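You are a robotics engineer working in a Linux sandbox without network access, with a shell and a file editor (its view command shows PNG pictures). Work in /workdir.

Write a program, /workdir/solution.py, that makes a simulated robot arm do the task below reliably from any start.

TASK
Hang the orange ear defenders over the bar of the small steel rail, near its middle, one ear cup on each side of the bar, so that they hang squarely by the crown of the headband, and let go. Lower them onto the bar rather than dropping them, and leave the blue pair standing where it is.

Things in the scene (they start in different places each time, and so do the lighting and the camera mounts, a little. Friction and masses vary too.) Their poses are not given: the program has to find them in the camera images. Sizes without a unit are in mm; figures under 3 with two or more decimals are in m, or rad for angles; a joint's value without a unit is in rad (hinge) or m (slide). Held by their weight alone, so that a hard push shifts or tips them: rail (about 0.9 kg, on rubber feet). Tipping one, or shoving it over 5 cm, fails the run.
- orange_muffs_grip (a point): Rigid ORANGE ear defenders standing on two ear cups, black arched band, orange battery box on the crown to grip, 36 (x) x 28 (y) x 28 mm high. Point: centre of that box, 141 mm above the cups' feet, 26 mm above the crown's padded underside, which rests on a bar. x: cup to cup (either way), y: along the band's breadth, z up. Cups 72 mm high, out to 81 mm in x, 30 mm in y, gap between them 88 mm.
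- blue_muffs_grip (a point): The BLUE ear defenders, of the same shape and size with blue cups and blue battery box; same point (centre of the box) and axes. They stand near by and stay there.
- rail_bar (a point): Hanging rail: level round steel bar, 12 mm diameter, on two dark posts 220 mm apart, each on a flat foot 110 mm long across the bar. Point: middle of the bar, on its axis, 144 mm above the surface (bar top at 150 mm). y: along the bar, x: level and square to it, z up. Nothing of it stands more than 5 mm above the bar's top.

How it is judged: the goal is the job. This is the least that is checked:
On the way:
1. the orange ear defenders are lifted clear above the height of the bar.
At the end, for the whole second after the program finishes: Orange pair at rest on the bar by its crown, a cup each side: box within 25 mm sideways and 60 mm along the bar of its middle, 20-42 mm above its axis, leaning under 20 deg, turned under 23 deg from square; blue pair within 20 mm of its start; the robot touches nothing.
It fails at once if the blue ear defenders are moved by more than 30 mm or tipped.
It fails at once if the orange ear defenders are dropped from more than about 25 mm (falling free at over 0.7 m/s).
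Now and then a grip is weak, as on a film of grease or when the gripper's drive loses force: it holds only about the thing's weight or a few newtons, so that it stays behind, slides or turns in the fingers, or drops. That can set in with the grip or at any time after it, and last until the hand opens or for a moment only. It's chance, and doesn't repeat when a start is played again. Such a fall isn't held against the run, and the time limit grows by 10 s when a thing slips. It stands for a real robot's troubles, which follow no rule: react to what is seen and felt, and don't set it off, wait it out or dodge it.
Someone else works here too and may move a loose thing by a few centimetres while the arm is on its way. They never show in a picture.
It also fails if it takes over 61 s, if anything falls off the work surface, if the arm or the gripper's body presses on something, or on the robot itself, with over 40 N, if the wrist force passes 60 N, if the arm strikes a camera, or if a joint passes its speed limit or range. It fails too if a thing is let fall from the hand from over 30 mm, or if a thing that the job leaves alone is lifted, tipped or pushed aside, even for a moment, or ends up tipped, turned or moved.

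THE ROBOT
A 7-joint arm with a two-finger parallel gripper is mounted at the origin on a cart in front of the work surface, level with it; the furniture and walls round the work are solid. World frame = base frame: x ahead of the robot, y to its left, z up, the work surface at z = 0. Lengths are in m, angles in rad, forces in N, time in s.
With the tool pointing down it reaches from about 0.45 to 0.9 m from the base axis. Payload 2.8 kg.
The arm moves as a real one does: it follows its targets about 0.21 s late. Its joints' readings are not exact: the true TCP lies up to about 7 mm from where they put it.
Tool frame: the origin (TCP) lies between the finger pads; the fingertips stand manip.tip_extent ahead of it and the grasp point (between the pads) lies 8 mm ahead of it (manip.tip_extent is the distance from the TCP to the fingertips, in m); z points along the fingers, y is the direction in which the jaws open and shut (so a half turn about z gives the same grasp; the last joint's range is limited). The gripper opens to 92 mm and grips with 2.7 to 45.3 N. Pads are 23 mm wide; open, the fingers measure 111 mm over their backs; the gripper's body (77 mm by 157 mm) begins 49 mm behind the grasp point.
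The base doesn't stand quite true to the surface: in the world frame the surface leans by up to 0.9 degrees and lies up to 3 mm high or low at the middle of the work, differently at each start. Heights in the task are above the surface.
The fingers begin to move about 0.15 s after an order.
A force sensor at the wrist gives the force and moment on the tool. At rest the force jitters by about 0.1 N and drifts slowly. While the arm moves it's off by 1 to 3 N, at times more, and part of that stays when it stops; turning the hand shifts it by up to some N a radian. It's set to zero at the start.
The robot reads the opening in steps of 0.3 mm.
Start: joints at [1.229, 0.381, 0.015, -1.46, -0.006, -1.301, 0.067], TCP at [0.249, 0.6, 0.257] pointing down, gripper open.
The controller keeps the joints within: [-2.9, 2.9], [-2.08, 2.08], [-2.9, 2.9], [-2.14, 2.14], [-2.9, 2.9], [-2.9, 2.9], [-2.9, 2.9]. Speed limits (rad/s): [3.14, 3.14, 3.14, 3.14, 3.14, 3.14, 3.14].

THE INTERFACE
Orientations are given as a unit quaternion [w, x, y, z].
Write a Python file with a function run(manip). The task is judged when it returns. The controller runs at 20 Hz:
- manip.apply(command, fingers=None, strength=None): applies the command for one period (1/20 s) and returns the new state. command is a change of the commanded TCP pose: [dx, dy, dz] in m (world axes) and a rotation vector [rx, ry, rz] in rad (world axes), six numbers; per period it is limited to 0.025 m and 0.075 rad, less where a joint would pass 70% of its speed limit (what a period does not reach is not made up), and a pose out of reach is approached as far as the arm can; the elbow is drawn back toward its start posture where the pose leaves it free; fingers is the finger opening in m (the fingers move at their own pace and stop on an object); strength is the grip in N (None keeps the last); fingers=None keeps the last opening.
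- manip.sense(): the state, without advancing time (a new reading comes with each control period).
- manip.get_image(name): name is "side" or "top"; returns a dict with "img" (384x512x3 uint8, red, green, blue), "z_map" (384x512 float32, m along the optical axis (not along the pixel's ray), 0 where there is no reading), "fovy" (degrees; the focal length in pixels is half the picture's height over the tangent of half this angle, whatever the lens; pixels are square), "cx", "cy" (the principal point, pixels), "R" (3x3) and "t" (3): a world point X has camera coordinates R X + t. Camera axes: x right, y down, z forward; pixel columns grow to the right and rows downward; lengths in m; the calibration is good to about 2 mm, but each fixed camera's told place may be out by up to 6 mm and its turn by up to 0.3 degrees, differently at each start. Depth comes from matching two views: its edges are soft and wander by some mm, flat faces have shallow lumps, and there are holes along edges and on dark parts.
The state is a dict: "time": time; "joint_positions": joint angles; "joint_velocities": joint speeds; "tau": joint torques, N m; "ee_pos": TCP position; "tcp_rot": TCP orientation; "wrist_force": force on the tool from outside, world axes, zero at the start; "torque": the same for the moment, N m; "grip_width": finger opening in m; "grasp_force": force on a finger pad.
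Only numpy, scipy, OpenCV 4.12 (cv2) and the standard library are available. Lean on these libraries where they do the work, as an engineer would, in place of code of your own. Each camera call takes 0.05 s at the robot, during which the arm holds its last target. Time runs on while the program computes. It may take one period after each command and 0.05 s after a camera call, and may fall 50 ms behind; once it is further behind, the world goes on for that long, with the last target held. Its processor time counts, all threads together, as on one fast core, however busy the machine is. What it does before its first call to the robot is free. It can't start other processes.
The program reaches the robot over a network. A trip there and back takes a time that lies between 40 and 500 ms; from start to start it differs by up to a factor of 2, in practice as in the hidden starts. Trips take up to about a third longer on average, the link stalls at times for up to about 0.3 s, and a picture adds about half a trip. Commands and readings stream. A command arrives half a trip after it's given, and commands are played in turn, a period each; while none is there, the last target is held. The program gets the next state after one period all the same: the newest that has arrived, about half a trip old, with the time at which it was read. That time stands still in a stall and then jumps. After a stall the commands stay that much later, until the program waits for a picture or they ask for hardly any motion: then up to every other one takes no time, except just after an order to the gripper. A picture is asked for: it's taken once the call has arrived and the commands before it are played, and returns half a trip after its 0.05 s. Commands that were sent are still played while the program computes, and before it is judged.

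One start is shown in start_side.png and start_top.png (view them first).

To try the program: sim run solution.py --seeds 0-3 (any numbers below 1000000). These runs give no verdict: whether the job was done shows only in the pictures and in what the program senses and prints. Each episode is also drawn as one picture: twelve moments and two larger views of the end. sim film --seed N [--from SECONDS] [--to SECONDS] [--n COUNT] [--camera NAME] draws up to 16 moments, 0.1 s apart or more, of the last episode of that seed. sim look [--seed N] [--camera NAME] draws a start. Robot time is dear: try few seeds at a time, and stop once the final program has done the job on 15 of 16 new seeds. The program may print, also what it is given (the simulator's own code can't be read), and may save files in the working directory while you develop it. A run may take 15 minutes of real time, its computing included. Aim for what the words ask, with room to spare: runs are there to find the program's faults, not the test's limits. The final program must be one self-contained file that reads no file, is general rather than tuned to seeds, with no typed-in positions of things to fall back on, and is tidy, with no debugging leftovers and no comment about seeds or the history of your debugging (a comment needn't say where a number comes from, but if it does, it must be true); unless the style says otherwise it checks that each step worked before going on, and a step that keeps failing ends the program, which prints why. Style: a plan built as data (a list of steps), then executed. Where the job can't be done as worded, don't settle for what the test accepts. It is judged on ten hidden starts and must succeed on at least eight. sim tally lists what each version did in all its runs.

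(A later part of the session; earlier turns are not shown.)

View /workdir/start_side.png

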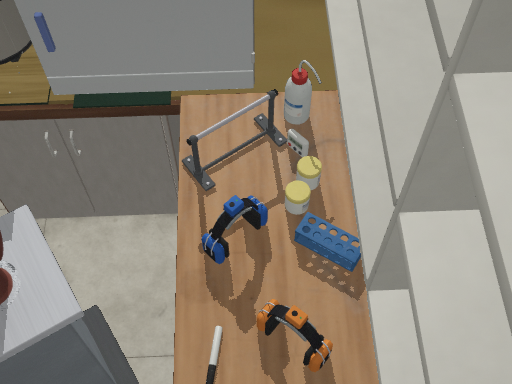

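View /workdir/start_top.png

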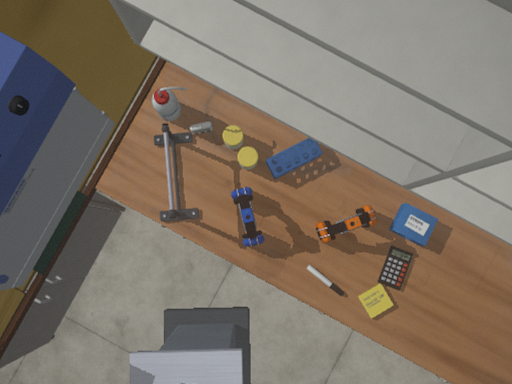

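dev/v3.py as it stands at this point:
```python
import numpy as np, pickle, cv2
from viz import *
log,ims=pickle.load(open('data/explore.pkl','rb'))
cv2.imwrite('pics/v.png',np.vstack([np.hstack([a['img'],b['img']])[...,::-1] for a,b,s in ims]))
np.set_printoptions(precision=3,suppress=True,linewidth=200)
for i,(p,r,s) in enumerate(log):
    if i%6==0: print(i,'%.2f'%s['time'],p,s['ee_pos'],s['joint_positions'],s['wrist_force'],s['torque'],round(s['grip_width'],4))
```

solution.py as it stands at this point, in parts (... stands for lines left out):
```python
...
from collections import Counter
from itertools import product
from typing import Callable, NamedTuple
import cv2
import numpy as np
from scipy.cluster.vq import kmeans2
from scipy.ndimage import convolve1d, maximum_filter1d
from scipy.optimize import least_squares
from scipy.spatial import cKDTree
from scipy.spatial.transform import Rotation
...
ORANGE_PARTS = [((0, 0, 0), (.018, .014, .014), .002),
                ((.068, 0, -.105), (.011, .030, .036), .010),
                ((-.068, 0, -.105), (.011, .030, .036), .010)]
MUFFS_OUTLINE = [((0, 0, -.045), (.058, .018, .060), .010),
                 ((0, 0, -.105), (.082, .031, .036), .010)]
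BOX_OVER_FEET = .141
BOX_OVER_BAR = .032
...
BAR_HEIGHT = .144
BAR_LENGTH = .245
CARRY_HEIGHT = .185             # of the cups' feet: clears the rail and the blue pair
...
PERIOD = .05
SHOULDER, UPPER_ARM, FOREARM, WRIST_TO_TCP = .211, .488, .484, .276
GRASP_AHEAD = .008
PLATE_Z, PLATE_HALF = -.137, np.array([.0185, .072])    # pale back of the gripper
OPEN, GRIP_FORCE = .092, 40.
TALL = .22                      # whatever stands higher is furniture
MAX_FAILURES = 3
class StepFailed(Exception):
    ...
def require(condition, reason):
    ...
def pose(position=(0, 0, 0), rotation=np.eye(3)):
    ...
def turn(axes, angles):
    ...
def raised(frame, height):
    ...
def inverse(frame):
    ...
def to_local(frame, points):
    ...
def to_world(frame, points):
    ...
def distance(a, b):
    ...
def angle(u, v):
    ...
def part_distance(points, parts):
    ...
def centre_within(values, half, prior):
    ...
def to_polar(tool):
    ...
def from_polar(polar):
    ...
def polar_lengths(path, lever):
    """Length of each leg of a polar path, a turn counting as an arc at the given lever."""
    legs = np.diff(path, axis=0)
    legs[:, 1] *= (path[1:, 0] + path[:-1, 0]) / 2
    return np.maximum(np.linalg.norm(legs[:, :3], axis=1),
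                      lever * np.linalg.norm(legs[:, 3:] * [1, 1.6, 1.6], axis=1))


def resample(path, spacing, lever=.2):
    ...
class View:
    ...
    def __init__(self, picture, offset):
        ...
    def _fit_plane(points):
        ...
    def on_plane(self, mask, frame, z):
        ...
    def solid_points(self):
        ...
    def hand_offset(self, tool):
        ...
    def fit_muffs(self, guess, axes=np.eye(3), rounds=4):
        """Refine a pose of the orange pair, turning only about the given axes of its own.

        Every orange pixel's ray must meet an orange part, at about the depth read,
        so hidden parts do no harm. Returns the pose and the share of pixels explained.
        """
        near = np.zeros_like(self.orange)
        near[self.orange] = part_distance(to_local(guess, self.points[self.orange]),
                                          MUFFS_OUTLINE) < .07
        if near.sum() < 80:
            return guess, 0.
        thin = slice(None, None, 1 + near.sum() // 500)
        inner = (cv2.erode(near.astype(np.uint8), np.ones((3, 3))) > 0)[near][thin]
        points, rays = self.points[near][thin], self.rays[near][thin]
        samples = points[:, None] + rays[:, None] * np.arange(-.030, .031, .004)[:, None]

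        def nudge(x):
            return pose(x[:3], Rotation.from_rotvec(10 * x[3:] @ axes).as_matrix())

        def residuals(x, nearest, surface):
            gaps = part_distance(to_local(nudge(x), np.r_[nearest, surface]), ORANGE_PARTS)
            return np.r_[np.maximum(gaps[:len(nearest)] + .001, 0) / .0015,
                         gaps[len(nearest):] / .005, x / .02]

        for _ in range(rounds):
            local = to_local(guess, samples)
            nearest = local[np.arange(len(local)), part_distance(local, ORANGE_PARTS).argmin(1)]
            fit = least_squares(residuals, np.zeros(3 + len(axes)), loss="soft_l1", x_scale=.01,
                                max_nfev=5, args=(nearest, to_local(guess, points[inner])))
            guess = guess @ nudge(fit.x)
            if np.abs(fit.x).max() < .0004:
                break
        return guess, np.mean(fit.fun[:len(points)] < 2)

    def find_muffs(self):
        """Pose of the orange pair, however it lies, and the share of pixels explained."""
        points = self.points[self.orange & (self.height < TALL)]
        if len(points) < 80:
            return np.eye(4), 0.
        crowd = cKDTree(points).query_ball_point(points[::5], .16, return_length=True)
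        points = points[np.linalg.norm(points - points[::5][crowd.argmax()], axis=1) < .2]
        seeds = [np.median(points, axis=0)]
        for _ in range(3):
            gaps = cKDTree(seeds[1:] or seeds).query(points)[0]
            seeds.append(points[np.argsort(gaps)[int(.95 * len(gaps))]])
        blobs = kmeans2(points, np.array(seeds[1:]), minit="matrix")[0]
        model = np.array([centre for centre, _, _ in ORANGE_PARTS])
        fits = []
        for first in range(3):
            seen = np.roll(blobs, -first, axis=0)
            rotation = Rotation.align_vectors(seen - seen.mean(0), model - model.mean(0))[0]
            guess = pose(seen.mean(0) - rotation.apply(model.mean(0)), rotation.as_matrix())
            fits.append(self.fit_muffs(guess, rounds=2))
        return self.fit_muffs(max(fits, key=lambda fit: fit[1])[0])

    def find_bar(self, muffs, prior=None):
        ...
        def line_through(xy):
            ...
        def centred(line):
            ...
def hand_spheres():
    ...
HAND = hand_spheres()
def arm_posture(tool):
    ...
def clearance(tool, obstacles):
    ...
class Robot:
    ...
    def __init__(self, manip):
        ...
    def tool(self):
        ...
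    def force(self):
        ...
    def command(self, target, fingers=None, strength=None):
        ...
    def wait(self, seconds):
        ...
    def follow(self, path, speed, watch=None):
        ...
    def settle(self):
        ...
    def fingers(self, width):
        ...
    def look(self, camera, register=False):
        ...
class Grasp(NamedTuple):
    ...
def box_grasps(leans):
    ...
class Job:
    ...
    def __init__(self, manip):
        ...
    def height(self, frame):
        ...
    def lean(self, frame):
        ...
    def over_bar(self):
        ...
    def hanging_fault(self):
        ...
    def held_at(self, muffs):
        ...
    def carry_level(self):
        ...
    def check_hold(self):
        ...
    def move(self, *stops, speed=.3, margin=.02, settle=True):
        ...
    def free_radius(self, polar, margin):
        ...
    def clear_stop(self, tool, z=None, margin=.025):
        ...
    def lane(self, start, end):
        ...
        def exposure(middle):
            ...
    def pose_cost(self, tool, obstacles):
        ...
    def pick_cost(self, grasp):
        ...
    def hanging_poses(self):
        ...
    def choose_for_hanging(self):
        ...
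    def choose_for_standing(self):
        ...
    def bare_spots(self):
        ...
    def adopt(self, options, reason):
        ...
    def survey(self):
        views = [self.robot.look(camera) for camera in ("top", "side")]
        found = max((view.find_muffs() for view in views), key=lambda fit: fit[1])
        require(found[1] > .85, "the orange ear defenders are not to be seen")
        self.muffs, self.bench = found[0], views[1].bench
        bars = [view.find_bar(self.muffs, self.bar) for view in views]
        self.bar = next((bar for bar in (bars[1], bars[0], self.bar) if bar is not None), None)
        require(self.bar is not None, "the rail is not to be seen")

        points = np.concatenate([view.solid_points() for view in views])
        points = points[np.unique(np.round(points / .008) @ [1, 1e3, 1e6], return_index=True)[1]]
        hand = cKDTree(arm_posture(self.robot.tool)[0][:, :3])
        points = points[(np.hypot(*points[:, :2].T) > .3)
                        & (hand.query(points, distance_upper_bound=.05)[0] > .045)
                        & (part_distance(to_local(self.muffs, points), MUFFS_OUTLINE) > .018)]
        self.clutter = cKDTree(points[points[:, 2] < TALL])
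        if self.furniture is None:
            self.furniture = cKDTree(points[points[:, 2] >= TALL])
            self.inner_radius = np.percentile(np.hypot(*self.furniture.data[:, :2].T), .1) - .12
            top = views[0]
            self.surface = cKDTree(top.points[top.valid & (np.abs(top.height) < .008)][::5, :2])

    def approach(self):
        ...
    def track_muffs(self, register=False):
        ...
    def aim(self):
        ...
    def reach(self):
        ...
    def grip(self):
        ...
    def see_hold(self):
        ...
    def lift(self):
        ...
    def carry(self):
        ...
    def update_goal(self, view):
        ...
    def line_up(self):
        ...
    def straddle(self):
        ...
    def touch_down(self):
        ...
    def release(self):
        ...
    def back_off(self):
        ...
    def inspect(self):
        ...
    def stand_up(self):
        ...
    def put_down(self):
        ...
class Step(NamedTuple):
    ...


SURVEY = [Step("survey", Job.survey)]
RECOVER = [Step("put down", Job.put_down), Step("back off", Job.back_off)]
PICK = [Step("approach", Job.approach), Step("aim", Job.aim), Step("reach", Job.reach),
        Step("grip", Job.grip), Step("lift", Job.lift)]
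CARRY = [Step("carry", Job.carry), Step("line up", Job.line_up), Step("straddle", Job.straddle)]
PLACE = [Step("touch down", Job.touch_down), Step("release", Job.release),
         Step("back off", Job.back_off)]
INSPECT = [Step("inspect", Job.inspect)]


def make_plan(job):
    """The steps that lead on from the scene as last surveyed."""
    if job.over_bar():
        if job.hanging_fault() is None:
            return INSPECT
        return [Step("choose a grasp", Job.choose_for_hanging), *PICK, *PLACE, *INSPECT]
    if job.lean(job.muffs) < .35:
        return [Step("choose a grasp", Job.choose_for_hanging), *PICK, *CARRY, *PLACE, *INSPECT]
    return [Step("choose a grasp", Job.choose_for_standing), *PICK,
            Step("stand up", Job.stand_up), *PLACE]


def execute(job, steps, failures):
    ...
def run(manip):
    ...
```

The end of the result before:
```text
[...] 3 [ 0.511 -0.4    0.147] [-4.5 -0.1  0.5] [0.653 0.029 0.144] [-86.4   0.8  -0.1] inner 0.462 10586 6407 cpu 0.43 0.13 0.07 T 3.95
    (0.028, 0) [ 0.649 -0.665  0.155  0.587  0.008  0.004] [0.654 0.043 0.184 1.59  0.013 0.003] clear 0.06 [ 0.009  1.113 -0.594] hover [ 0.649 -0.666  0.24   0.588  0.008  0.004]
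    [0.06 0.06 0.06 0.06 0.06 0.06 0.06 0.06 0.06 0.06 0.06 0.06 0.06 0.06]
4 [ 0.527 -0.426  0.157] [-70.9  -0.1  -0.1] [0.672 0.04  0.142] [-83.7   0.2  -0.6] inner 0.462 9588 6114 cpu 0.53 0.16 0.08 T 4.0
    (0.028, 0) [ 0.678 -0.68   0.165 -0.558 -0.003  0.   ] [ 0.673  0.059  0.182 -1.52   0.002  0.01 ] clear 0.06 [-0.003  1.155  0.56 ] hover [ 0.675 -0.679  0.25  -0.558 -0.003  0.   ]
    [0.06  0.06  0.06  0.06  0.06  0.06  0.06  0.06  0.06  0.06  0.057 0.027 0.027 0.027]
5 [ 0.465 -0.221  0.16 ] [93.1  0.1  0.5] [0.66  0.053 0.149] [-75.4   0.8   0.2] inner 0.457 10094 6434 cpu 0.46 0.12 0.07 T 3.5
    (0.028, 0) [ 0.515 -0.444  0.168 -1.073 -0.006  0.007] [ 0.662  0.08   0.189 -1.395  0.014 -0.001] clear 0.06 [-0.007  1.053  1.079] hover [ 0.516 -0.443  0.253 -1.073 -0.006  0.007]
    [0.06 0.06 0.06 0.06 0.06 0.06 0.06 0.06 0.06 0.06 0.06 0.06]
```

```bash
cd /workdir; python3 - <<'E'
s=open('solution.py').read()
def rep(a,b):
    global s
    assert s.count(a)==1,a
    s=s.replace(a,b)
rep('''    legs[:, 1] *= (path[1:, 0] + path[:-1, 0]) / 2
    return np.maximum(np.linalg.norm(legs[:, :3], axis=1),
                      lever * np.linalg.norm(legs[:, 3:] * [1, 1.6, 1.6], axis=1))
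''','''    legs[:, 3] = np.maximum(np.abs(legs[:, 3]), np.abs(legs[:, 3] + legs[:, 1]))
    legs[:, 1] *= (path[1:, 0] + path[:-1, 0]) / 2
    return np.maximum(np.linalg.norm(legs[:, :3], axis=1),
                      lever * np.linalg.norm(legs[:, 3:] * [1, 1.6, 1.6], axis=1))
''')
rep('''        return guess, np.mean(fit.fun[:len(points)] < 2)
''','''        buried = inner & (part_distance(to_local(guess, points - .015 * rays), ORANGE_PARTS) < 0)
        return guess, np.mean((fit.fun[:len(points)] < 2) & ~buried)
''')
rep('''minit="matrix")[0]
''','''minit="matrix")[0]
        blobs += .02 * (blobs - self.eye)               # the parts' centres lie behind their faces
''')
rep(".T), .1) - .12",".T), .1) - .15")
rep('''        self.muffs, self.bench = found[0], views[1].bench
''','''        self.muffs, self.bench = found[0], views[1].bench
        if self.lean(self.muffs) < .08:
            level = Rotation.align_vectors(self.bench[:3, 2], self.muffs[:3, 2])[0]
            self.muffs = pose(self.muffs[:3, 3], level.as_matrix() @ self.muffs[:3, :3])
''')
open('solution.py','w').write(s)
E
OMP_NUM_THREADS=1 OPENBLAS_NUM_THREADS=1 python3 dev/off.py | grep -v '^    \['
cat > dev/wrap.py <<'E'

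# ---- development recorder
import pickle as _pk, os as _os, time as _tm
def _show(T): return None if T is None else '%s%s'%((T[:3,3]*1e3).round(1),Rotation.from_matrix(T[:3,:3]).as_euler('ZYX',degrees=True).round(1))
class _Rec:
    def __init__(s,m): s.m=m; s.log=[]; s.ims=[]; s.step=''; s.tip_extent=m.tip_extent
    def sense(s): return s.m.sense()
    def apply(s,c,f=None,st=None):
        r=s.m.apply(c,f,st); s.log.append((s.step,np.array(c),f,r)); return r
    def get_image(s,n):
        im=s.m.get_image(n); s.ims.append((s.step,n,im,s.m.sense())); return im
_run=run; _exec=execute; _notes=[]
def execute(job,steps,failures):
    for st in steps:
        job.robot.manip.step=st.name
        ok=_exec(job,[st],failures); r=job.robot
        _notes.append((st.name,job.muffs,job.bar,job.grasp,job.goal,dict(r.camera_offset)))
        x=''
        if st.name in('survey','aim','reach'): x='muffs %s off %s'%(_show(job.muffs),(r.camera_offset['side']*1e3).round(1))
        if st.name in('survey','line up'): x+=' bar %s'%_show(job.bar)
        if st.name in('choose a grasp','lift','line up','straddle','stand up') and job.grasp: x+=' hold %s'%_show(job.grasp.tool)
        if st.name in('straddle','inspect'): x+=' rel %s'%_show(inverse(job.bar)@job.muffs)
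        if st.name in('grip','touch down'): x+=' w %.4f f %.1f F %s'%(r.state['grip_width'],r.state['grasp_force'],r.force.round(1))
        if st.name=='touch down' and job.grasp: x+=' dz %.4f'%(r.tool[2,3]-job.held_at(job.goal)[2,3])
        if x and VERBOSE: print('%5.1f %s %s'%(r.state['time'],st.name,x))
        if not ok: return False
    return True
def run(manip):
    np.set_printoptions(suppress=True,linewidth=200)
    m=_Rec(manip)
    try: _run(m)
    finally:
        n='/workdir/data/r%d_%d.pkl'%(_tm.time()%1e6,int(abs(m.ims[0][2]['t'][0])*1e6)); _pk.dump((m.log,m.ims,[(a,b,c,d and tuple(d),e,f) for a,b,c,d,e,f in _notes]),open(n,'wb')); print(n)
VERBOSE=True
E
cat > dev/go.sh <<'E'
#!/bin/bash
cd /workdir; cat solution.py dev/wrap.py $2 > dev/try.py; sim run dev/try.py --seeds $1
E
chmod +x dev/go.sh; dev/go.sh 0-1
```

```text
0 [ 0.523 -0.455  0.135] [107.2   0.3  -0.8] [0.624 0.019 0.14 ] [-64.1  -0.5   0.8] inner 0.429 9664 6926 cpu 0.46 0.12 0.07 T 4.25
    (0.028, 0) [ 0.693 -0.716  0.143 -0.554  0.009 -0.013] [ 0.624  0.03   0.18  -1.149 -0.002 -0.015] clear 0.05513512616466559 [0.01  1.116 0.546] hover [ 0.681 -0.717  0.228 -0.553  0.009 -0.013]
1 [ 0.497 -0.409  0.136] [95.2 -0.8 -0.5] [0.639 0.033 0.149] [-83.3   0.8   0.5] inner 0.432 10468 6763 cpu 0.39 0.13 0.07 T 4.25
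    (0.028, 0) [ 0.644 -0.689  0.144 -0.791  0.016  0.003] [ 0.64   0.05   0.189 -1.505  0.014 -0.009] clear 0.06 [0.018 1.089 0.776] hover [ 0.644 -0.691  0.229 -0.789  0.016  0.003]
2 [ 0.512 -0.459  0.135] [-42.7   0.5  -0.6] [0.645 0.053 0.135] [-49.1   0.5  -0.7] inner 0.437 8960 6404 cpu 0.40 0.12 0.07 T 4.15
    (0.028, 0) [ 0.688 -0.731  0.143 -0.014 -0.011  0.01 ] [ 0.648  0.082  0.175 -0.939 -0.     0.015] clear 0.0518763311314767 [-0.012  1.138  0.023] hover [ 0.689 -0.729  0.228 -0.015 -0.011  0.01 ]
3 [ 0.511 -0.401  0.146] [-4.4  0.2  0.7] [0.653 0.029 0.144] [-86.4   0.8  -0.1] inner 0.432 10586 6407 cpu 0.41 0.12 0.07 T 4.0
    (0.028, 0) [ 0.649 -0.665  0.154  0.588  0.008  0.011] [0.654 0.043 0.184 1.59  0.013 0.003] clear 0.06 [ 0.009  1.12  -0.595] hover [ 0.65  -0.666  0.239  0.589  0.008  0.011]
4 [ 0.525 -0.424  0.138] [-71.8   0.3  -0.5] [0.672 0.04  0.142] [-83.7   0.2  -0.6] inner 0.432 9588 6114 cpu 0.37 0.13 0.07 T 4.2
    (0.028, 0) [ 0.675 -0.679  0.146 -0.574 -0.005  0.009] [ 0.673  0.059  0.182 -1.52   0.002  0.01 ] clear 0.06 [-0.006  1.129  0.579] hover [ 0.672 -0.678  0.231 -0.575 -0.005  0.009]
5 [ 0.464 -0.222  0.137] [93.8 -0.8 -0. ] [0.66  0.053 0.149] [-75.4   0.8   0.2] inner 0.427 10094 6434 cpu 0.38 0.11 0.06 T 4.1
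    (0.028, 0) [ 0.514 -0.446  0.145 -1.058  0.013  0.006] [ 0.662  0.08   0.189 -1.395  0.014 -0.001] clear 0.06 [0.015 1.003 1.043] hover [ 0.515 -0.448  0.23  -1.056  0.013  0.006]
seed 0: ran (26.52 s, 0.33 s of it while the program computed)
  peaks (forces smoothed over 0.04 s; joint_speed as a share of its limit): {'wrist_N': 6.41, 'joint_speed': 0.28}
  printed:
      0.6 survey muffs [ 510.9 -400.6  145.6][-4.4  0.2  0.7] off [0. 0. 0.] bar [653.   28.9 143.7][-86.4   0.8  -0.1]
      0.6 choose a grasp  hold [0. 0. 8.][  0.   0. 180.]
      5.9 aim muffs [ 509.7 -400.8  142.1][-4.3  0.2  0.7] off [-4.4  4.5 -4. ]
      8.3 reach muffs [ 509.7 -404.   142. ][-7.   0.2  0.7] off [-4.4  4.5 -4. ]
      9.1 grip  w 0.0278 f 39.9 F [ 1.6 -1.7  0. ]
     10.9 lift  hold [ 0.2 -1.   8.8][  0.    0.1 180. ]
     15.6 line up  bar [658.5  24.4 147.2][-86.9   0.7  -0.1] hold [-0.1  0.9  7.7][  0.    1.7 180. ]
     18.0 straddle  hold [5.7 0.7 2.8][  0.    4.8 180. ] rel [ 6.6 -1.4 51.5][179.9  -3.1   0.1]
     19.9 touch down  w 0.0278 f 39.9 F [-0.   0.9  2.9] dz 0.0062
     25.1 inspect  rel [-8.  -2.6 30.4][-178.5    4.3   -0.1]
    25.1 s: the orange ear defenders hang on the bar.
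    /workdir/data/r215781_177349.pkl
seed 1: ran (26.72 s, 0.41 s of it while the program computed)
  peaks (forces smoothed over 0.04 s; joint_speed as a share of its limit): {'wrist_N': 8.79, 'joint_speed': 0.28}
  printed:
      0.7 survey muffs [ 512.3 -459.2  134.6][-42.7   0.5  -0.6] off [0. 0. 0.] bar [645.4  52.8 135.5][-49.1   0.5  -0.7]
      0.7 choose a grasp  hold [0. 0. 8.][  0.   0. 180.]
      5.9 aim muffs [ 511.1 -458.5  138.5][-42.2   0.5  -0.6] off [ 1.4 -1.3 -3.8]
      8.4 reach muffs [ 511.5 -458.3  138.9][-42.6   0.5  -0.6] off [ 1.4 -1.3 -3.8]
      9.3 grip  w 0.0278 f 49.9 F [-1.7  1.   1.4]
     11.2 lift  hold [0.9 0.3 8.8][  0.    0.4 180. ]
     15.5 line up  bar [644.4  54.1 139.8][-49.4   0.6  -0.7] hold [-2.3 -0.1  7. ][  0.   -0.3 180. ]
     18.1 straddle  hold [-1.1  0.4  8.3][  0.    0.3 180. ] rel [-2.1 -0.5 46. ][ 0.  -0.4 -0. ]
     20.8 touch down  w 0.0278 f 47.1 F [-2.   1.   2.8] dz 0.0001
     25.3 inspect  rel [ 0.3  3.  31.2][-1.3  0.7  0.3]
    25.3 s: the orange ear defenders hang on the bar.
    /workdir/data/r215803_183286.pkl
seed 0 drawn, picture: /workdir/pics/film_9_0.png
seed 1 drawn, picture: /workdir/pics/film_9_1.png
2 run
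```

View /workdir/pics/film_9_0.png

```bash
cd /workdir; cat > dev/ov.py <<'E'
import sys,pickle,numpy as np,cv2
sys.path.insert(0,'/workdir')
import solution as S
np.set_printoptions(precision=2,suppress=True,linewidth=200)
tiles=[]
for fn in sys.argv[1:]:
    log,ims,notes=pickle.load(open(fn,'rb'))
    for st,n,im,s in ims:
        if st=='survey' and s['time']<2: continue
        v=S.View(im,np.zeros(3)); c=np.median(np.argwhere(v.orange),0)[::-1].round()
        g=(np.stack(np.meshgrid(*[np.arange(-66,66,1/3)]*2),-1)+c+[0,-15]).astype(np.float32)
        t=cv2.remap(im['img'][...,::-1].copy(),g,None,cv2.INTER_NEAREST)
        m=cv2.remap(v.orange.astype(np.uint8),g,None,cv2.INTER_NEAREST)
        cv2.drawContours(t,cv2.findContours(m,cv2.RETR_LIST,cv2.CHAIN_APPROX_NONE)[0],-1,(0,255,0))
        cv2.putText(t,'%s %.1f'%(st,s['time']),(3,15),0,.5,(0,255,255)); tiles.append(t)
while len(tiles)%5: tiles.append(tiles[0]*0)
cv2.imwrite('pics/v.png',np.vstack([np.hstack(tiles[i:i+5]) for i in range(0,len(tiles),5)]))
E
python3 dev/ov.py data/r215781_177349.pkl data/r215803_183286.pkl
cat > dev/lg.py <<'E'
import sys,pickle,numpy as np
np.set_printoptions(precision=2,suppress=True,linewidth=200)
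log,ims,notes=pickle.load(open(sys.argv[1],'rb')); a,b=map(float,sys.argv[2:4]); k=int(sys.argv[4]) if len(sys.argv)>4 else 1
z=np.zeros(3)
for i,(st,c,f,s) in enumerate(log):
    z=z+c[:3]
    if a<s['time']<b and i%k==0: print(st,'%.2f'%s['time'],'cz %.1f'%((z[2]+log[0][3]['ee_pos'][2])*1e3),s['ee_pos']*1e3,s['wrist_force'],s['torque'],'%.1f %.1f'%(s['grip_width']*1e3,s['grasp_force']))
E
python3 dev/lg.py data/r215803_183286.pkl 8.4 22 2; python3 dev/lg.py data/r215781_177349.pkl 18.6 21 1
```

View /workdir/pics/v.png

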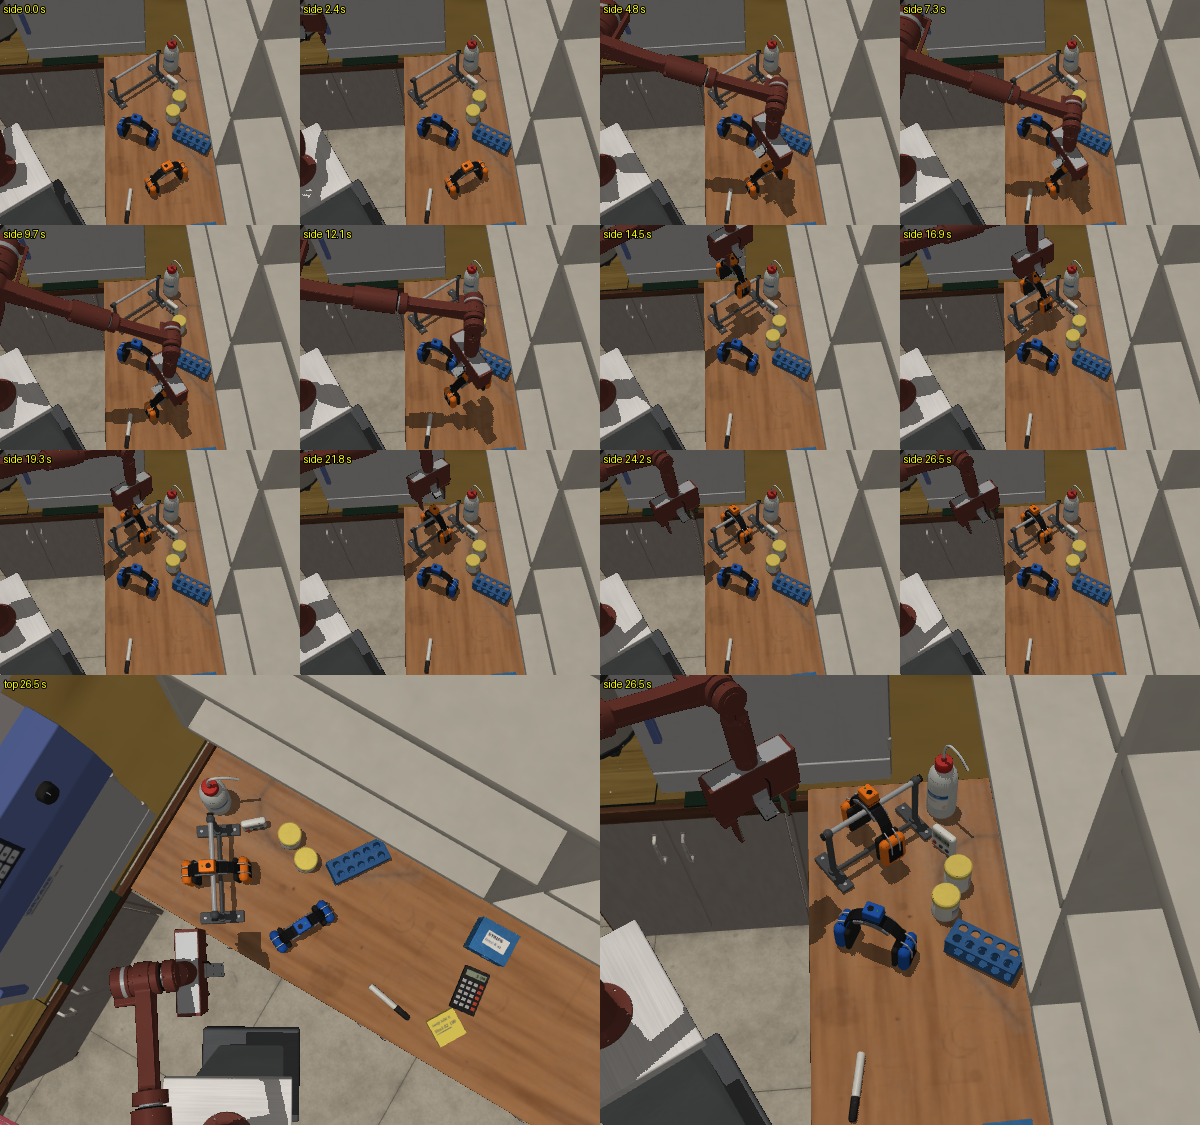

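```text
grip 8.44 cz 147.0 [ 510.67 -458.76  147.1 ] [-1.92  0.76  0.16] [-0.04 -0.02 -0.02] 91.7 0.0
grip 8.57 cz 147.0 [ 510.68 -458.78  147.14] [-1.97  0.59  0.09] [-0.03 -0.02 -0.02] 91.7 0.0
grip 8.67 cz 147.0 [ 510.69 -458.76  147.14] [-1.96  0.77  0.21] [-0.04 -0.01 -0.02] 91.7 0.0
grip 8.77 cz 147.0 [ 510.76 -458.69  147.09] [-1.6   0.4   0.27] [-0.03 -0.02 -0.03] 91.1 0.0
grip 8.88 cz 147.0 [ 510.68 -458.75  147.07] [-1.88  0.64  0.21] [-0.03 -0.03 -0.02] 69.9 0.0
grip 8.97 cz 147.0 [ 510.73 -458.71  147.09] [-1.99  0.69  0.01] [-0.03 -0.03 -0.02] 47.1 0.0
grip 9.07 cz 147.0 [ 511.02 -458.56  147.49] [-1.63 -0.55 -1.5 ] [-0.22 -0.13 -0.01] 27.8 51.1
grip 9.18 cz 147.0 [ 510.9  -458.64  147.45] [-1.5   0.81  1.01] [ 0.11 -0.13  0.03] 27.8 49.9
grip 9.27 cz 147.0 [ 510.86 -458.69  147.44] [-1.56  1.04  1.23] [ 0.1  -0.11  0.04] 27.8 49.9
lift 9.38 cz 147.0 [ 510.89 -458.67  147.42] [-1.86  0.46  1.54] [ 0.11 -0.14  0.04] 27.8 49.9
lift 9.46 cz 147.7 [ 510.9  -458.68  147.41] [-1.64  0.88  1.25] [ 0.12 -0.14  0.05] 27.8 49.9
lift 9.57 cz 151.3 [ 510.83 -458.71  147.41] [-1.75  0.92  2.01] [ 0.12 -0.13  0.03] 27.8 49.9
lift 9.68 cz 157.7 [ 510.84 -458.68  147.42] [-1.6   1.14  2.06] [ 0.13 -0.14  0.04] 27.8 49.9
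lift 9.78 cz 164.7 [ 510.86 -458.68  147.42] [-1.8   1.    2.05] [ 0.12 -0.14  0.04] 27.8 49.9
lift 9.86 cz 170.0 [ 510.84 -458.7   147.44] [-1.79  1.    0.3 ] [ 0.08 -0.11  0.01] 27.8 49.9
lift 9.97 cz 171.9 [ 509.86 -458.19  148.21] [-1.88  0.93 -3.38] [-0.   -0.02 -0.02] 27.8 47.1
lift 10.04 cz 172.0 [ 508.72 -457.82  150.18] [-1.37  0.27 -2.96] [-0.05  0.   -0.02] 27.8 47.1
lift 10.18 cz 172.0 [ 508.43 -457.44  158.95] [-1.94  1.19 -2.01] [-0.01 -0.01 -0.02] 27.8 47.1
lift 10.28 cz 172.0 [ 510.17 -458.58  165.36] [-0.74 -0.23 -2.68] [-0.07 -0.08 -0.03] 27.8 47.1
lift 10.38 cz 172.0 [ 510.5  -458.69  169.02] [-1.66  0.73 -2.55] [-0.03 -0.01 -0.02] 27.8 47.1
lift 10.47 cz 172.0 [ 510.5  -458.69  170.67] [-1.68  0.63 -2.84] [-0.02 -0.03 -0.01] 27.8 47.1
lift 10.57 cz 172.0 [ 510.6  -458.63  171.35] [-1.94  0.68 -2.84] [-0.02 -0.02 -0.01] 27.8 47.1
lift 10.68 cz 172.0 [ 510.64 -458.71  171.71] [-1.95  0.53 -2.83] [-0.02 -0.02 -0.02] 27.8 47.1
lift 10.78 cz 172.0 [ 510.76 -458.84  172.05] [-1.81  0.67 -3.03] [-0.02 -0.02 -0.03] 27.8 47.1
carry 11.37 cz 172.1 [ 511.37 -459.26  172.93] [-1.62  0.7  -2.77] [-0.02 -0.01 -0.02] 27.8 47.1
carry 11.47 cz 174.5 [ 511.09 -459.08  172.61] [-1.46  0.58 -3.01] [-0.03 -0.01 -0.02] 27.8 47.1
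carry 11.56 cz 182.9 [ 510.92 -458.95  172.41] [-1.68  0.55 -2.84] [-0.02 -0.02 -0.02] 27.8 47.1
carry 11.67 cz 199.4 [ 510.84 -458.85  172.28] [-1.8   0.41 -3.16] [-0.03 -0.02 -0.03] 27.8 47.1
carry 11.77 cz 221.9 [ 510.68 -458.69  172.67] [-1.58  0.51 -2.78] [-0.04 -0.04 -0.02] 27.8 47.1
carry 11.86 cz 246.7 [ 509.83 -458.05  174.11] [-1.98  0.59 -2.69] [-0.03 -0.03 -0.02] 27.8 47.1
carry 11.97 cz 271.5 [ 508.92 -457.31  180.08] [-1.43  0.01 -3.61] [-0.01 -0.   -0.03] 27.8 47.1
carry 12.07 cz 294.5 [ 509.73 -457.91  193.33] [-1.55  0.98 -4.06] [-0.02 -0.01 -0.03] 27.8 47.1
carry 12.16 cz 312.1 [ 510.49 -458.57  210.85] [-1.59  1.08 -3.6 ] [-0.03 -0.02 -0.03] 27.8 47.1
carry 12.23 cz 321.8 [ 510.73 -458.72  227.14] [-2.09  1.44 -2.8 ] [-0.02 -0.02 -0.03] 27.8 47.1
carry 12.37 cz 325.0 [ 511.09 -458.62  258.44] [-2.07  0.05 -3.14] [-0.04 -0.01 -0.02] 27.8 47.1
carry 12.47 cz 325.4 [ 512.2  -456.98  281.22] [-2.13  0.88 -1.84] [-0.03 -0.02 -0.02] 27.8 47.1
carry 12.57 cz 325.4 [ 514.49 -452.5   300.25] [-2.   -0.02 -1.64] [-0.12  0.04 -0.02] 27.8 47.1
carry 12.65 cz 325.4 [ 519.35 -443.92  311.55] [-2.   -0.09 -1.3 ] [-0.12  0.04 -0.01] 27.8 47.1
carry 12.78 cz 325.4 [ 531.23 -423.23  320.82] [-2.32 -0.01 -2.01] [-0.04  0.02 -0.02] 27.8 47.1
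carry 12.87 cz 325.4 [ 542.01 -405.67  325.4 ] [-0.79 -0.21 -2.68] [-0.1  -0.07 -0.02] 27.8 47.1
carry 12.97 cz 325.4 [ 553.23 -382.24  327.03] [-1.16  0.6  -1.86] [-0.02 -0.04 -0.02] 27.8 47.1
carry 13.05 cz 325.4 [ 560.08 -365.94  327.37] [-2.52  0.89 -2.24] [-0.03 -0.01 -0.01] 27.8 47.1
carry 13.15 cz 325.4 [ 569.16 -343.48  327.67] [-2.04  1.46 -2.01] [-0.03 -0.02 -0.02] 27.8 47.1
carry 13.27 cz 325.4 [ 578.8  -316.37  327.75] [-0.84  1.6  -2.79] [-0.02 -0.03 -0.02] 27.8 47.1
carry 13.36 cz 325.4 [ 585.61 -294.62  327.81] [-1.47  0.73 -2.81] [-0.03 -0.03 -0.03] 27.8 47.1
carry 13.47 cz 325.4 [ 592.78 -268.59  327.87] [-2.2  -0.48 -2.39] [-0.03 -0.03 -0.04] 27.8 47.1
carry 13.57 cz 325.4 [ 598.75 -244.47  327.95] [-1.91  0.19 -1.96] [-0.02 -0.01 -0.03] 27.8 47.1
carry 13.67 cz 325.4 [ 604.76 -220.35  328.05] [-0.91  0.73 -3.  ] [-0.02 -0.02 -0.03] 27.8 47.1
carry 13.75 cz 325.4 [ 610.01 -200.39  328.04] [-0.92  0.13 -2.3 ] [-0.02 -0.02 -0.03] 27.8 47.1
carry 13.88 cz 325.4 [ 618.33 -170.47  328.  ] [-1.09  0.08 -2.44] [-0.03 -0.01 -0.02] 27.8 47.1
carry 13.97 cz 325.4 [ 625.01 -146.45  327.98] [-1.6   0.76 -2.39] [-0.04 -0.03 -0.02] 27.8 47.1
carry 14.07 cz 325.4 [ 630.18 -124.23  327.91] [-1.94 -0.18 -2.33] [-0.03 -0.02 -0.02] 27.8 47.1
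carry 14.17 cz 325.4 [634.74 -99.75 327.77] [-0.97  0.49 -0.81] [-0.02 -0.02 -0.03] 27.8 47.1
carry 14.27 cz 325.4 [638.35 -75.21 327.81] [-2.01  0.04 -2.35] [-0.01 -0.01 -0.02] 27.8 47.1
carry 14.35 cz 325.4 [641.14 -54.67 328.25] [-1.88  0.5  -2.27] [-0.03 -0.03 -0.02] 27.8 47.1
carry 14.43 cz 325.4 [643.39 -34.07 328.42] [-1.9   1.25 -2.95] [-0.02 -0.02 -0.03] 27.8 47.1
carry 14.57 cz 325.4 [645.65  -1.32 328.43] [-2.49  1.21 -3.32] [-0.02 -0.03 -0.03] 27.8 47.1
carry 14.67 cz 325.4 [646.18  22.44 328.42] [-1.28  2.42 -2.56] [ 0.25 -0.02 -0.03] 27.8 47.0
carry 14.77 cz 325.4 [646.18  38.06 328.35] [-1.49  1.71 -2.99] [ 0.07 -0.01 -0.04] 27.8 47.1
carry 14.86 cz 325.4 [646.25  46.32 327.61] [-1.75  0.97 -2.14] [ 0.01 -0.02 -0.03] 27.8 47.1
carry 14.94 cz 325.4 [646.41  50.75 326.84] [-2.22  1.1  -3.  ] [ 0.06 -0.02 -0.04] 27.8 47.1
carry 15.05 cz 325.4 [646.6   51.84 326.18] [-2.05  0.96 -2.8 ] [-0.01 -0.03 -0.02] 27.8 47.1
carry 15.17 cz 325.4 [646.73  51.72 325.8 ] [-2.04  0.56 -2.72] [-0.02 -0.02 -0.03] 27.8 47.1
straddle 15.68 cz 325.2 [646.73  52.43 325.51] [-1.94  0.54 -2.68] [-0.03 -0.03 -0.02] 27.8 47.1
straddle 15.78 cz 321.6 [646.74  52.47 325.52] [-2.13  0.57 -2.99] [-0.02 -0.03 -0.02] 27.8 47.1
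straddle 15.89 cz 311.8 [646.73  52.44 325.49] [-1.98  0.68 -3.05] [-0.02 -0.03 -0.03] 27.8 47.1
straddle 15.99 cz 298.4 [646.69  52.51 325.47] [-1.77  0.44 -2.83] [-0.03 -0.04 -0.03] 27.8 47.1
straddle 16.09 cz 284.6 [646.67  52.59 325.44] [-2.37  0.38 -3.04] [-0.02  0.   -0.03] 27.8 47.1
straddle 16.18 cz 270.7 [647.65  53.03 323.99] [-1.5   1.31 -1.9 ] [ 0.   -0.16 -0.02] 27.8 47.1
straddle 16.29 cz 256.8 [646.26  53.77 315.76] [-1.58  1.1  -2.15] [-0.03 -0.02 -0.02] 27.8 47.1
straddle 16.38 cz 242.9 [645.16  54.87 306.66] [-1.91  0.74 -1.95] [-0.02  0.   -0.03] 27.8 47.1
straddle 16.48 cz 229.1 [644.2   56.6  292.72] [-2.51  0.42 -2.79] [-0.02 -0.01 -0.03] 27.8 47.1
straddle 16.59 cz 215.2 [643.77  57.72 278.06] [-2.19  1.24 -2.88] [ 0.   -0.02 -0.02] 27.8 47.1
straddle 16.68 cz 202.7 [643.72  57.19 265.99] [-1.6   0.77 -2.14] [-0.02 -0.03 -0.03] 27.8 47.1
straddle 16.78 cz 195.8 [643.72  56.76 252.45] [-2.09  1.1  -2.89] [-0.01 -0.02 -0.02] 27.8 47.1
straddle 16.88 cz 194.4 [643.74  56.49 239.87] [-2.14  0.9  -2.97] [-0.02 -0.01 -0.03] 27.8 47.1
straddle 16.98 cz 194.4 [643.71  56.35 225.  ] [-2.26  0.63 -1.89] [-0.01 -0.02 -0.03] 27.8 47.1
straddle 17.10 cz 194.4 [643.52  56.39 210.36] [-1.97  1.15 -3.24] [-0.01 -0.02 -0.03] 27.8 47.1
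straddle 17.20 cz 194.4 [643.35  56.42 201.83] [-1.86  0.96 -3.72] [-0.01 -0.02 -0.02] 27.8 47.1
straddle 17.29 cz 194.4 [643.4   56.42 197.81] [-1.68  0.46 -3.17] [-0.03 -0.03 -0.03] 27.8 47.1
straddle 17.39 cz 194.4 [643.52  56.45 196.03] [-1.66  0.45 -3.15] [-0.02 -0.02 -0.02] 27.8 47.1
straddle 17.49 cz 194.4 [643.53  56.5  195.33] [-1.53  0.7  -2.74] [-0.01 -0.02 -0.02] 27.8 47.1
straddle 17.58 cz 194.4 [643.55  56.47 195.03] [-1.57  0.79 -2.74] [-0.03 -0.02 -0.02] 27.8 47.1
touch down 18.11 cz 194.4 [642.93  56.45 194.03] [-1.72  1.   -2.66] [-0.02 -0.03 -0.03] 27.8 47.1
touch down 18.23 cz 194.0 [642.92  56.46 194.  ] [-1.89  0.83 -2.63] [-0.01 -0.02 -0.02] 27.8 47.1
touch down 18.32 cz 192.3 [642.89  56.4  193.99] [-1.94  0.82 -2.56] [-0.03 -0.02 -0.02] 27.8 47.1
touch down 18.39 cz 189.2 [642.9   56.41 194.  ] [-1.59  0.72 -2.96] [-0.02 -0.02 -0.03] 27.8 47.1
touch down 18.51 cz 186.6 [642.83  56.34 193.94] [-1.96  0.69 -2.6 ] [-0.   -0.02 -0.02] 27.8 47.1
touch down 18.62 cz 185.6 [642.83  56.34 193.45] [-1.54  1.1  -2.66] [-0.02 -0.02 -0.01] 27.8 47.1
touch down 18.73 cz 185.6 [643.15  56.2  192.03] [-1.86  0.44 -2.52] [-0.03 -0.02 -0.02] 27.8 47.1
touch down 18.82 cz 185.6 [643.54  56.2  189.87] [-1.66  0.7  -2.5 ] [-0.02 -0.03 -0.02] 27.8 47.1
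touch down 18.92 cz 185.6 [643.89  56.25 187.96] [-1.91  0.54 -2.74] [-0.01 -0.03 -0.02] 27.8 47.1
touch down 19.00 cz 185.6 [644.11  56.11 186.76] [-1.85  0.83 -2.94] [-0.02 -0.03 -0.03] 27.8 47.1
touch down 19.12 cz 185.6 [644.35  55.66 186.03] [-2.22  0.42 -3.04] [-0.02 -0.03 -0.02] 27.8 47.1
touch down 19.22 cz 185.6 [644.5   55.16 185.92] [-1.75  0.52 -2.68] [-0.02 -0.03 -0.03] 27.8 47.1
touch down 19.32 cz 185.6 [644.56  54.57 185.82] [-1.82  0.56 -2.81] [-0.03 -0.03 -0.02] 27.8 47.1
touch down 19.43 cz 185.6 [644.58  54.48 185.76] [-1.65  0.78 -2.69] [-0.03 -0.02 -0.02] 27.8 47.1
touch down 19.52 cz 185.2 [644.6   54.62 185.76] [-1.77  0.45 -2.91] [-0.02 -0.02 -0.02] 27.8 47.1
touch down 19.62 cz 184.4 [644.54  54.83 185.7 ] [-1.9   0.56 -2.77] [-0.02 -0.02 -0.02] 27.8 47.1
touch down 19.73 cz 183.6 [644.54  55.01 185.68] [-2.    0.89 -2.85] [-0.03 -0.02 -0.02] 27.8 47.1
touch down 19.82 cz 182.8 [644.52  55.09 185.7 ] [-1.8   0.69 -2.72] [-0.02 -0.03 -0.01] 27.8 47.1
touch down 19.93 cz 182.0 [644.59  55.13 185.42] [-1.85  0.71 -3.18] [-0.02 -0.02 -0.02] 27.8 47.1
touch down 20.03 cz 181.2 [644.84  55.28 185.02] [-2.01  0.69 -2.65] [-0.02 -0.02 -0.02] 27.8 47.1
touch down 20.12 cz 180.4 [645.05  55.3  184.63] [-2.08  1.   -2.7 ] [-0.02 -0.02 -0.02] 27.8 47.1
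touch down 20.21 cz 179.6 [645.32  55.28 184.19] [-1.93  0.87 -2.68] [-0.03 -0.02 -0.02] 27.8 47.1
touch down 20.32 cz 178.8 [645.67  55.37 183.66] [-1.98  0.81 -2.89] [-0.02 -0.03 -0.03] 27.8 47.1
touch down 20.43 cz 178.0 [645.58  55.34 182.69] [-1.75  1.02 -3.09] [-0.01 -0.03 -0.01] 27.8 47.1
touch down 20.52 cz 177.2 [645.21  55.28 181.56] [-1.68  0.92 -2.63] [-0.03 -0.03 -0.04] 27.8 47.1
touch down 20.62 cz 176.4 [644.95  55.25 180.53] [-2.01  0.4  -2.06] [-0.01 -0.03 -0.01] 27.8 47.1
touch down 20.72 cz 175.6 [644.92  55.25 180.36] [-1.98  0.7   0.05] [ 0.01 -0.   -0.02] 27.8 47.1
touch down 20.82 cz 180.1 [644.92  55.22 180.2 ] [-1.98  1.03  2.75] [ 0.04  0.01 -0.02] 27.8 47.1
release 20.93 cz 180.1 [644.92  55.23 180.1 ] [-1.89  0.94  5.52] [ 0.06  0.01 -0.03] 27.8 47.2
release 21.02 cz 180.1 [644.98  55.2  180.04] [-3.13  1.03  8.21] [ 0.06  0.25 -0.04] 27.8 47.2
release 21.12 cz 180.1 [644.99  55.17 179.94] [-3.38  1.13  8.91] [ 0.07  0.29 -0.03] 27.8 47.2
release 21.23 cz 180.1 [644.89  55.21 179.98] [-1.93  1.12  7.84] [ 0.09 -0.01 -0.03] 27.8 47.2
release 21.32 cz 180.1 [643.9   54.49 179.48] [-3.98 -0.02  1.23] [-0.11  0.18 -0.04] 39.9 0.4
release 21.43 cz 180.1 [645.4   53.39 179.4 ] [-1.72  0.81  0.87] [-0.02 -0.01 -0.03] 66.1 0.0
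release 21.52 cz 180.1 [644.76  52.98 179.35] [-1.98  0.77  0.22] [-0.04 -0.02 -0.03] 87.0 0.0
release 21.62 cz 180.1 [644.4   53.98 179.33] [-1.91  0.54 -0.12] [-0.03 -0.03 -0.03] 91.1 0.0
release 21.73 cz 180.1 [644.1   55.   179.36] [-1.73  0.43  0.48] [-0.03 -0.03 -0.02] 91.4 0.0
back off 21.82 cz 180.1 [643.87  55.92 179.37] [-1.7   0.89  0.4 ] [-0.03 -0.03 -0.01] 91.7 0.0
back off 21.92 cz 181.0 [643.71  56.88 179.37] [-2.03  0.76  0.22] [-0.04 -0.02 -0.02] 91.7 0.0
touch down 18.64 cz 191.2 [657.83  23.22 202.24] [-1.31  0.04 -1.74] [ 0.01  0.03 -0.01] 27.8 39.9
touch down 18.70 cz 189.8 [658.18  23.71 201.77] [-0.67 -0.14 -2.  ] [0.01 0.04 0.  ] 27.8 39.9
touch down 18.73 cz 188.8 [658.48  24.   201.44] [-0.92  0.21 -1.62] [0.02 0.04 0.  ] 27.8 39.9
touch down 18.80 cz 188.2 [659.24  24.75 200.63] [-0.75  0.39 -1.82] [ 0.03  0.01 -0.01] 27.8 39.9
touch down 18.86 cz 187.9 [659.34  25.49 199.16] [-0.7   0.64 -1.77] [ 0.04  0.02 -0.  ] 27.8 39.9
touch down 18.90 cz 187.8 [659.13  26.14 197.72] [-0.69  0.07 -2.01] [0.05 0.03 0.  ] 27.8 39.9
touch down 18.96 cz 187.8 [658.77  27.   195.57] [-0.83  0.21 -1.87] [0.05 0.03 0.01] 27.8 39.9
touch down 18.99 cz 187.8 [658.62  27.46 194.42] [-0.97 -0.4  -2.22] [ 0.05  0.03 -0.  ] 27.8 39.9
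touch down 19.06 cz 187.8 [658.33  28.41 192.26] [-1.11 -0.15 -1.79] [ 0.07  0.02 -0.  ] 27.8 39.9
touch down 19.11 cz 187.8 [658.15  28.92 190.95] [-1.04 -0.19 -1.9 ] [ 0.08  0.04 -0.  ] 27.8 39.9
touch down 19.15 cz 187.8 [658.05  29.29 190.13] [-0.85 -0.12 -1.98] [ 0.08  0.03 -0.  ] 27.8 39.9
touch down 19.20 cz 187.8 [657.96  29.59 189.37] [-1.   -0.02 -1.83] [0.09 0.03 0.  ] 27.8 39.9
touch down 19.26 cz 187.8 [657.9   29.69 188.85] [-1.21  0.23 -2.11] [0.09 0.04 0.01] 27.8 39.9
touch down 19.27 cz 187.8 [657.92  29.65 188.79] [-1.16  0.14 -2.  ] [ 0.07  0.04 -0.  ] 27.8 39.9
touch down 19.35 cz 187.8 [657.89  29.72 188.5 ] [-1.04  0.17 -1.46] [ 0.09  0.05 -0.  ] 27.8 39.9
touch down 19.39 cz 187.8 [657.92  29.71 188.54] [-1.04  0.42 -1.02] [ 0.1   0.06 -0.01] 27.8 39.9
touch down 19.45 cz 187.8 [657.85  29.73 188.48] [-1.23  0.43 -0.61] [ 0.13  0.04 -0.01] 27.8 39.9
touch down 19.49 cz 187.8 [657.87  29.74 188.48] [-0.73  0.25 -0.51] [0.14 0.04 0.  ] 27.8 39.9
touch down 19.55 cz 187.8 [657.86  29.66 188.43] [-0.89  0.59 -0.41] [ 0.17  0.01 -0.01] 27.8 39.9
touch down 19.60 cz 187.4 [657.86  29.64 188.44] [-0.53  0.91  0.26] [ 0.18 -0.01  0.01] 27.8 39.9
touch down 19.66 cz 187.0 [657.83  29.7  188.44] [-0.53  1.09  0.83] [ 0.17 -0.06 -0.  ] 27.8 39.9
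touch down 19.69 cz 186.6 [657.82  29.69 188.39] [-0.04  0.76  1.09] [ 0.17 -0.1   0.  ] 27.8 39.9
touch down 19.74 cz 186.2 [657.76  29.68 188.36] [-0.21  0.71  1.64] [ 0.17 -0.13  0.  ] 27.8 39.9
touch down 19.79 cz 185.8 [657.69  29.65 188.35] [0.01 1.05 2.14] [ 0.16 -0.16  0.01] 27.8 39.9
touch down 19.86 cz 185.4 [657.66  29.59 188.34] [0.26 0.87 2.73] [ 0.14 -0.17  0.02] 27.8 39.9
touch down 19.91 cz 187.7 [657.66  29.64 188.3 ] [-0.05  0.87  2.93] [ 0.15 -0.11  0.  ] 27.8 39.9
release 19.95 cz 187.7 [657.71  29.61 188.27] [-0.52  0.82  3.81] [ 0.14 -0.06  0.01] 27.8 39.9
release 19.99 cz 187.7 [657.71  29.64 188.24] [-0.56  1.06  4.53] [ 0.14  0.02 -0.  ] 27.8 39.9
release 20.04 cz 187.7 [657.68  29.57 188.15] [-1.17  1.11  5.69] [ 0.14  0.08 -0.  ] 27.8 39.9
release 20.10 cz 187.7 [657.72  29.63 188.13] [-1.22  1.11  6.44] [ 0.15  0.08 -0.02] 27.8 39.9
release 20.15 cz 187.7 [657.75  29.64 188.12] [-0.84  0.95  6.53] [ 0.13  0.08 -0.01] 27.8 39.9
release 20.20 cz 187.7 [657.72  29.63 188.15] [-0.82  0.91  5.68] [ 0.13  0.06 -0.  ] 27.8 39.9
release 20.23 cz 187.7 [657.72  29.62 188.17] [-1.1   1.15  5.18] [ 0.13  0.07 -0.01] 27.8 39.9
release 20.30 cz 187.7 [657.73  29.58 187.94] [-0.99  0.17  0.55] [0.04 0.03 0.01] 29.6 0.0
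release 20.35 cz 187.7 [657.78  29.26 187.18] [-1.16  0.03 -0.09] [ 0.04  0.06 -0.01] 38.4 0.0
release 20.41 cz 187.7 [657.65  29.11 186.92] [-0.95  0.29  0.08] [ 0.03  0.04 -0.  ] 51.5 0.0
release 20.44 cz 187.7 [657.46  29.07 186.79] [-0.66  0.2  -0.05] [0.03 0.04 0.  ] 59.9 0.0
release 20.51 cz 187.7 [657.34  29.1  186.77] [-0.7   0.04 -0.19] [ 0.04  0.02 -0.  ] 76.8 0.0
release 20.55 cz 187.7 [657.27  29.19 186.75] [-0.87 -0.08 -0.21] [0.05 0.03 0.  ] 85.2 0.0
release 20.60 cz 187.7 [657.15  29.21 186.75] [-0.52 -0.12 -0.01] [0.04 0.03 0.01] 89.2 0.0
release 20.66 cz 187.7 [657.05  29.28 186.79] [-0.78 -0.   -0.33] [0.03 0.03 0.01] 90.8 0.0
release 20.71 cz 187.7 [657.13  29.35 186.94] [-0.68  0.21 -0.42] [ 0.05  0.03 -0.  ] 91.4 0.0
release 20.75 cz 187.7 [657.22  29.42 187.07] [-0.77 -0.03 -0.06] [ 0.04  0.02 -0.  ] 91.4 0.0
release 20.80 cz 187.7 [657.34  29.47 187.28] [-0.74 -0.1  -0.03] [0.05 0.04 0.01] 91.4 0.0
release 20.86 cz 187.7 [657.45  29.58 187.51] [-0.72 -0.17  0.1 ] [ 0.04  0.03 -0.01] 91.4 0.0
back off 20.90 cz 187.7 [657.52  29.59 187.61] [-0.75 -0.01 -0.19] [0.04 0.04 0.  ] 91.7 0.0
back off 20.95 cz 187.8 [657.58  29.62 187.7 ] [-0.85  0.19  0.05] [ 0.04  0.03 -0.  ] 91.7 0.0
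back off 20.98 cz 188.6 [657.6   29.64 187.69] [-0.93 -0.15  0.1 ] [ 0.04  0.03 -0.  ] 91.7 0.0
```

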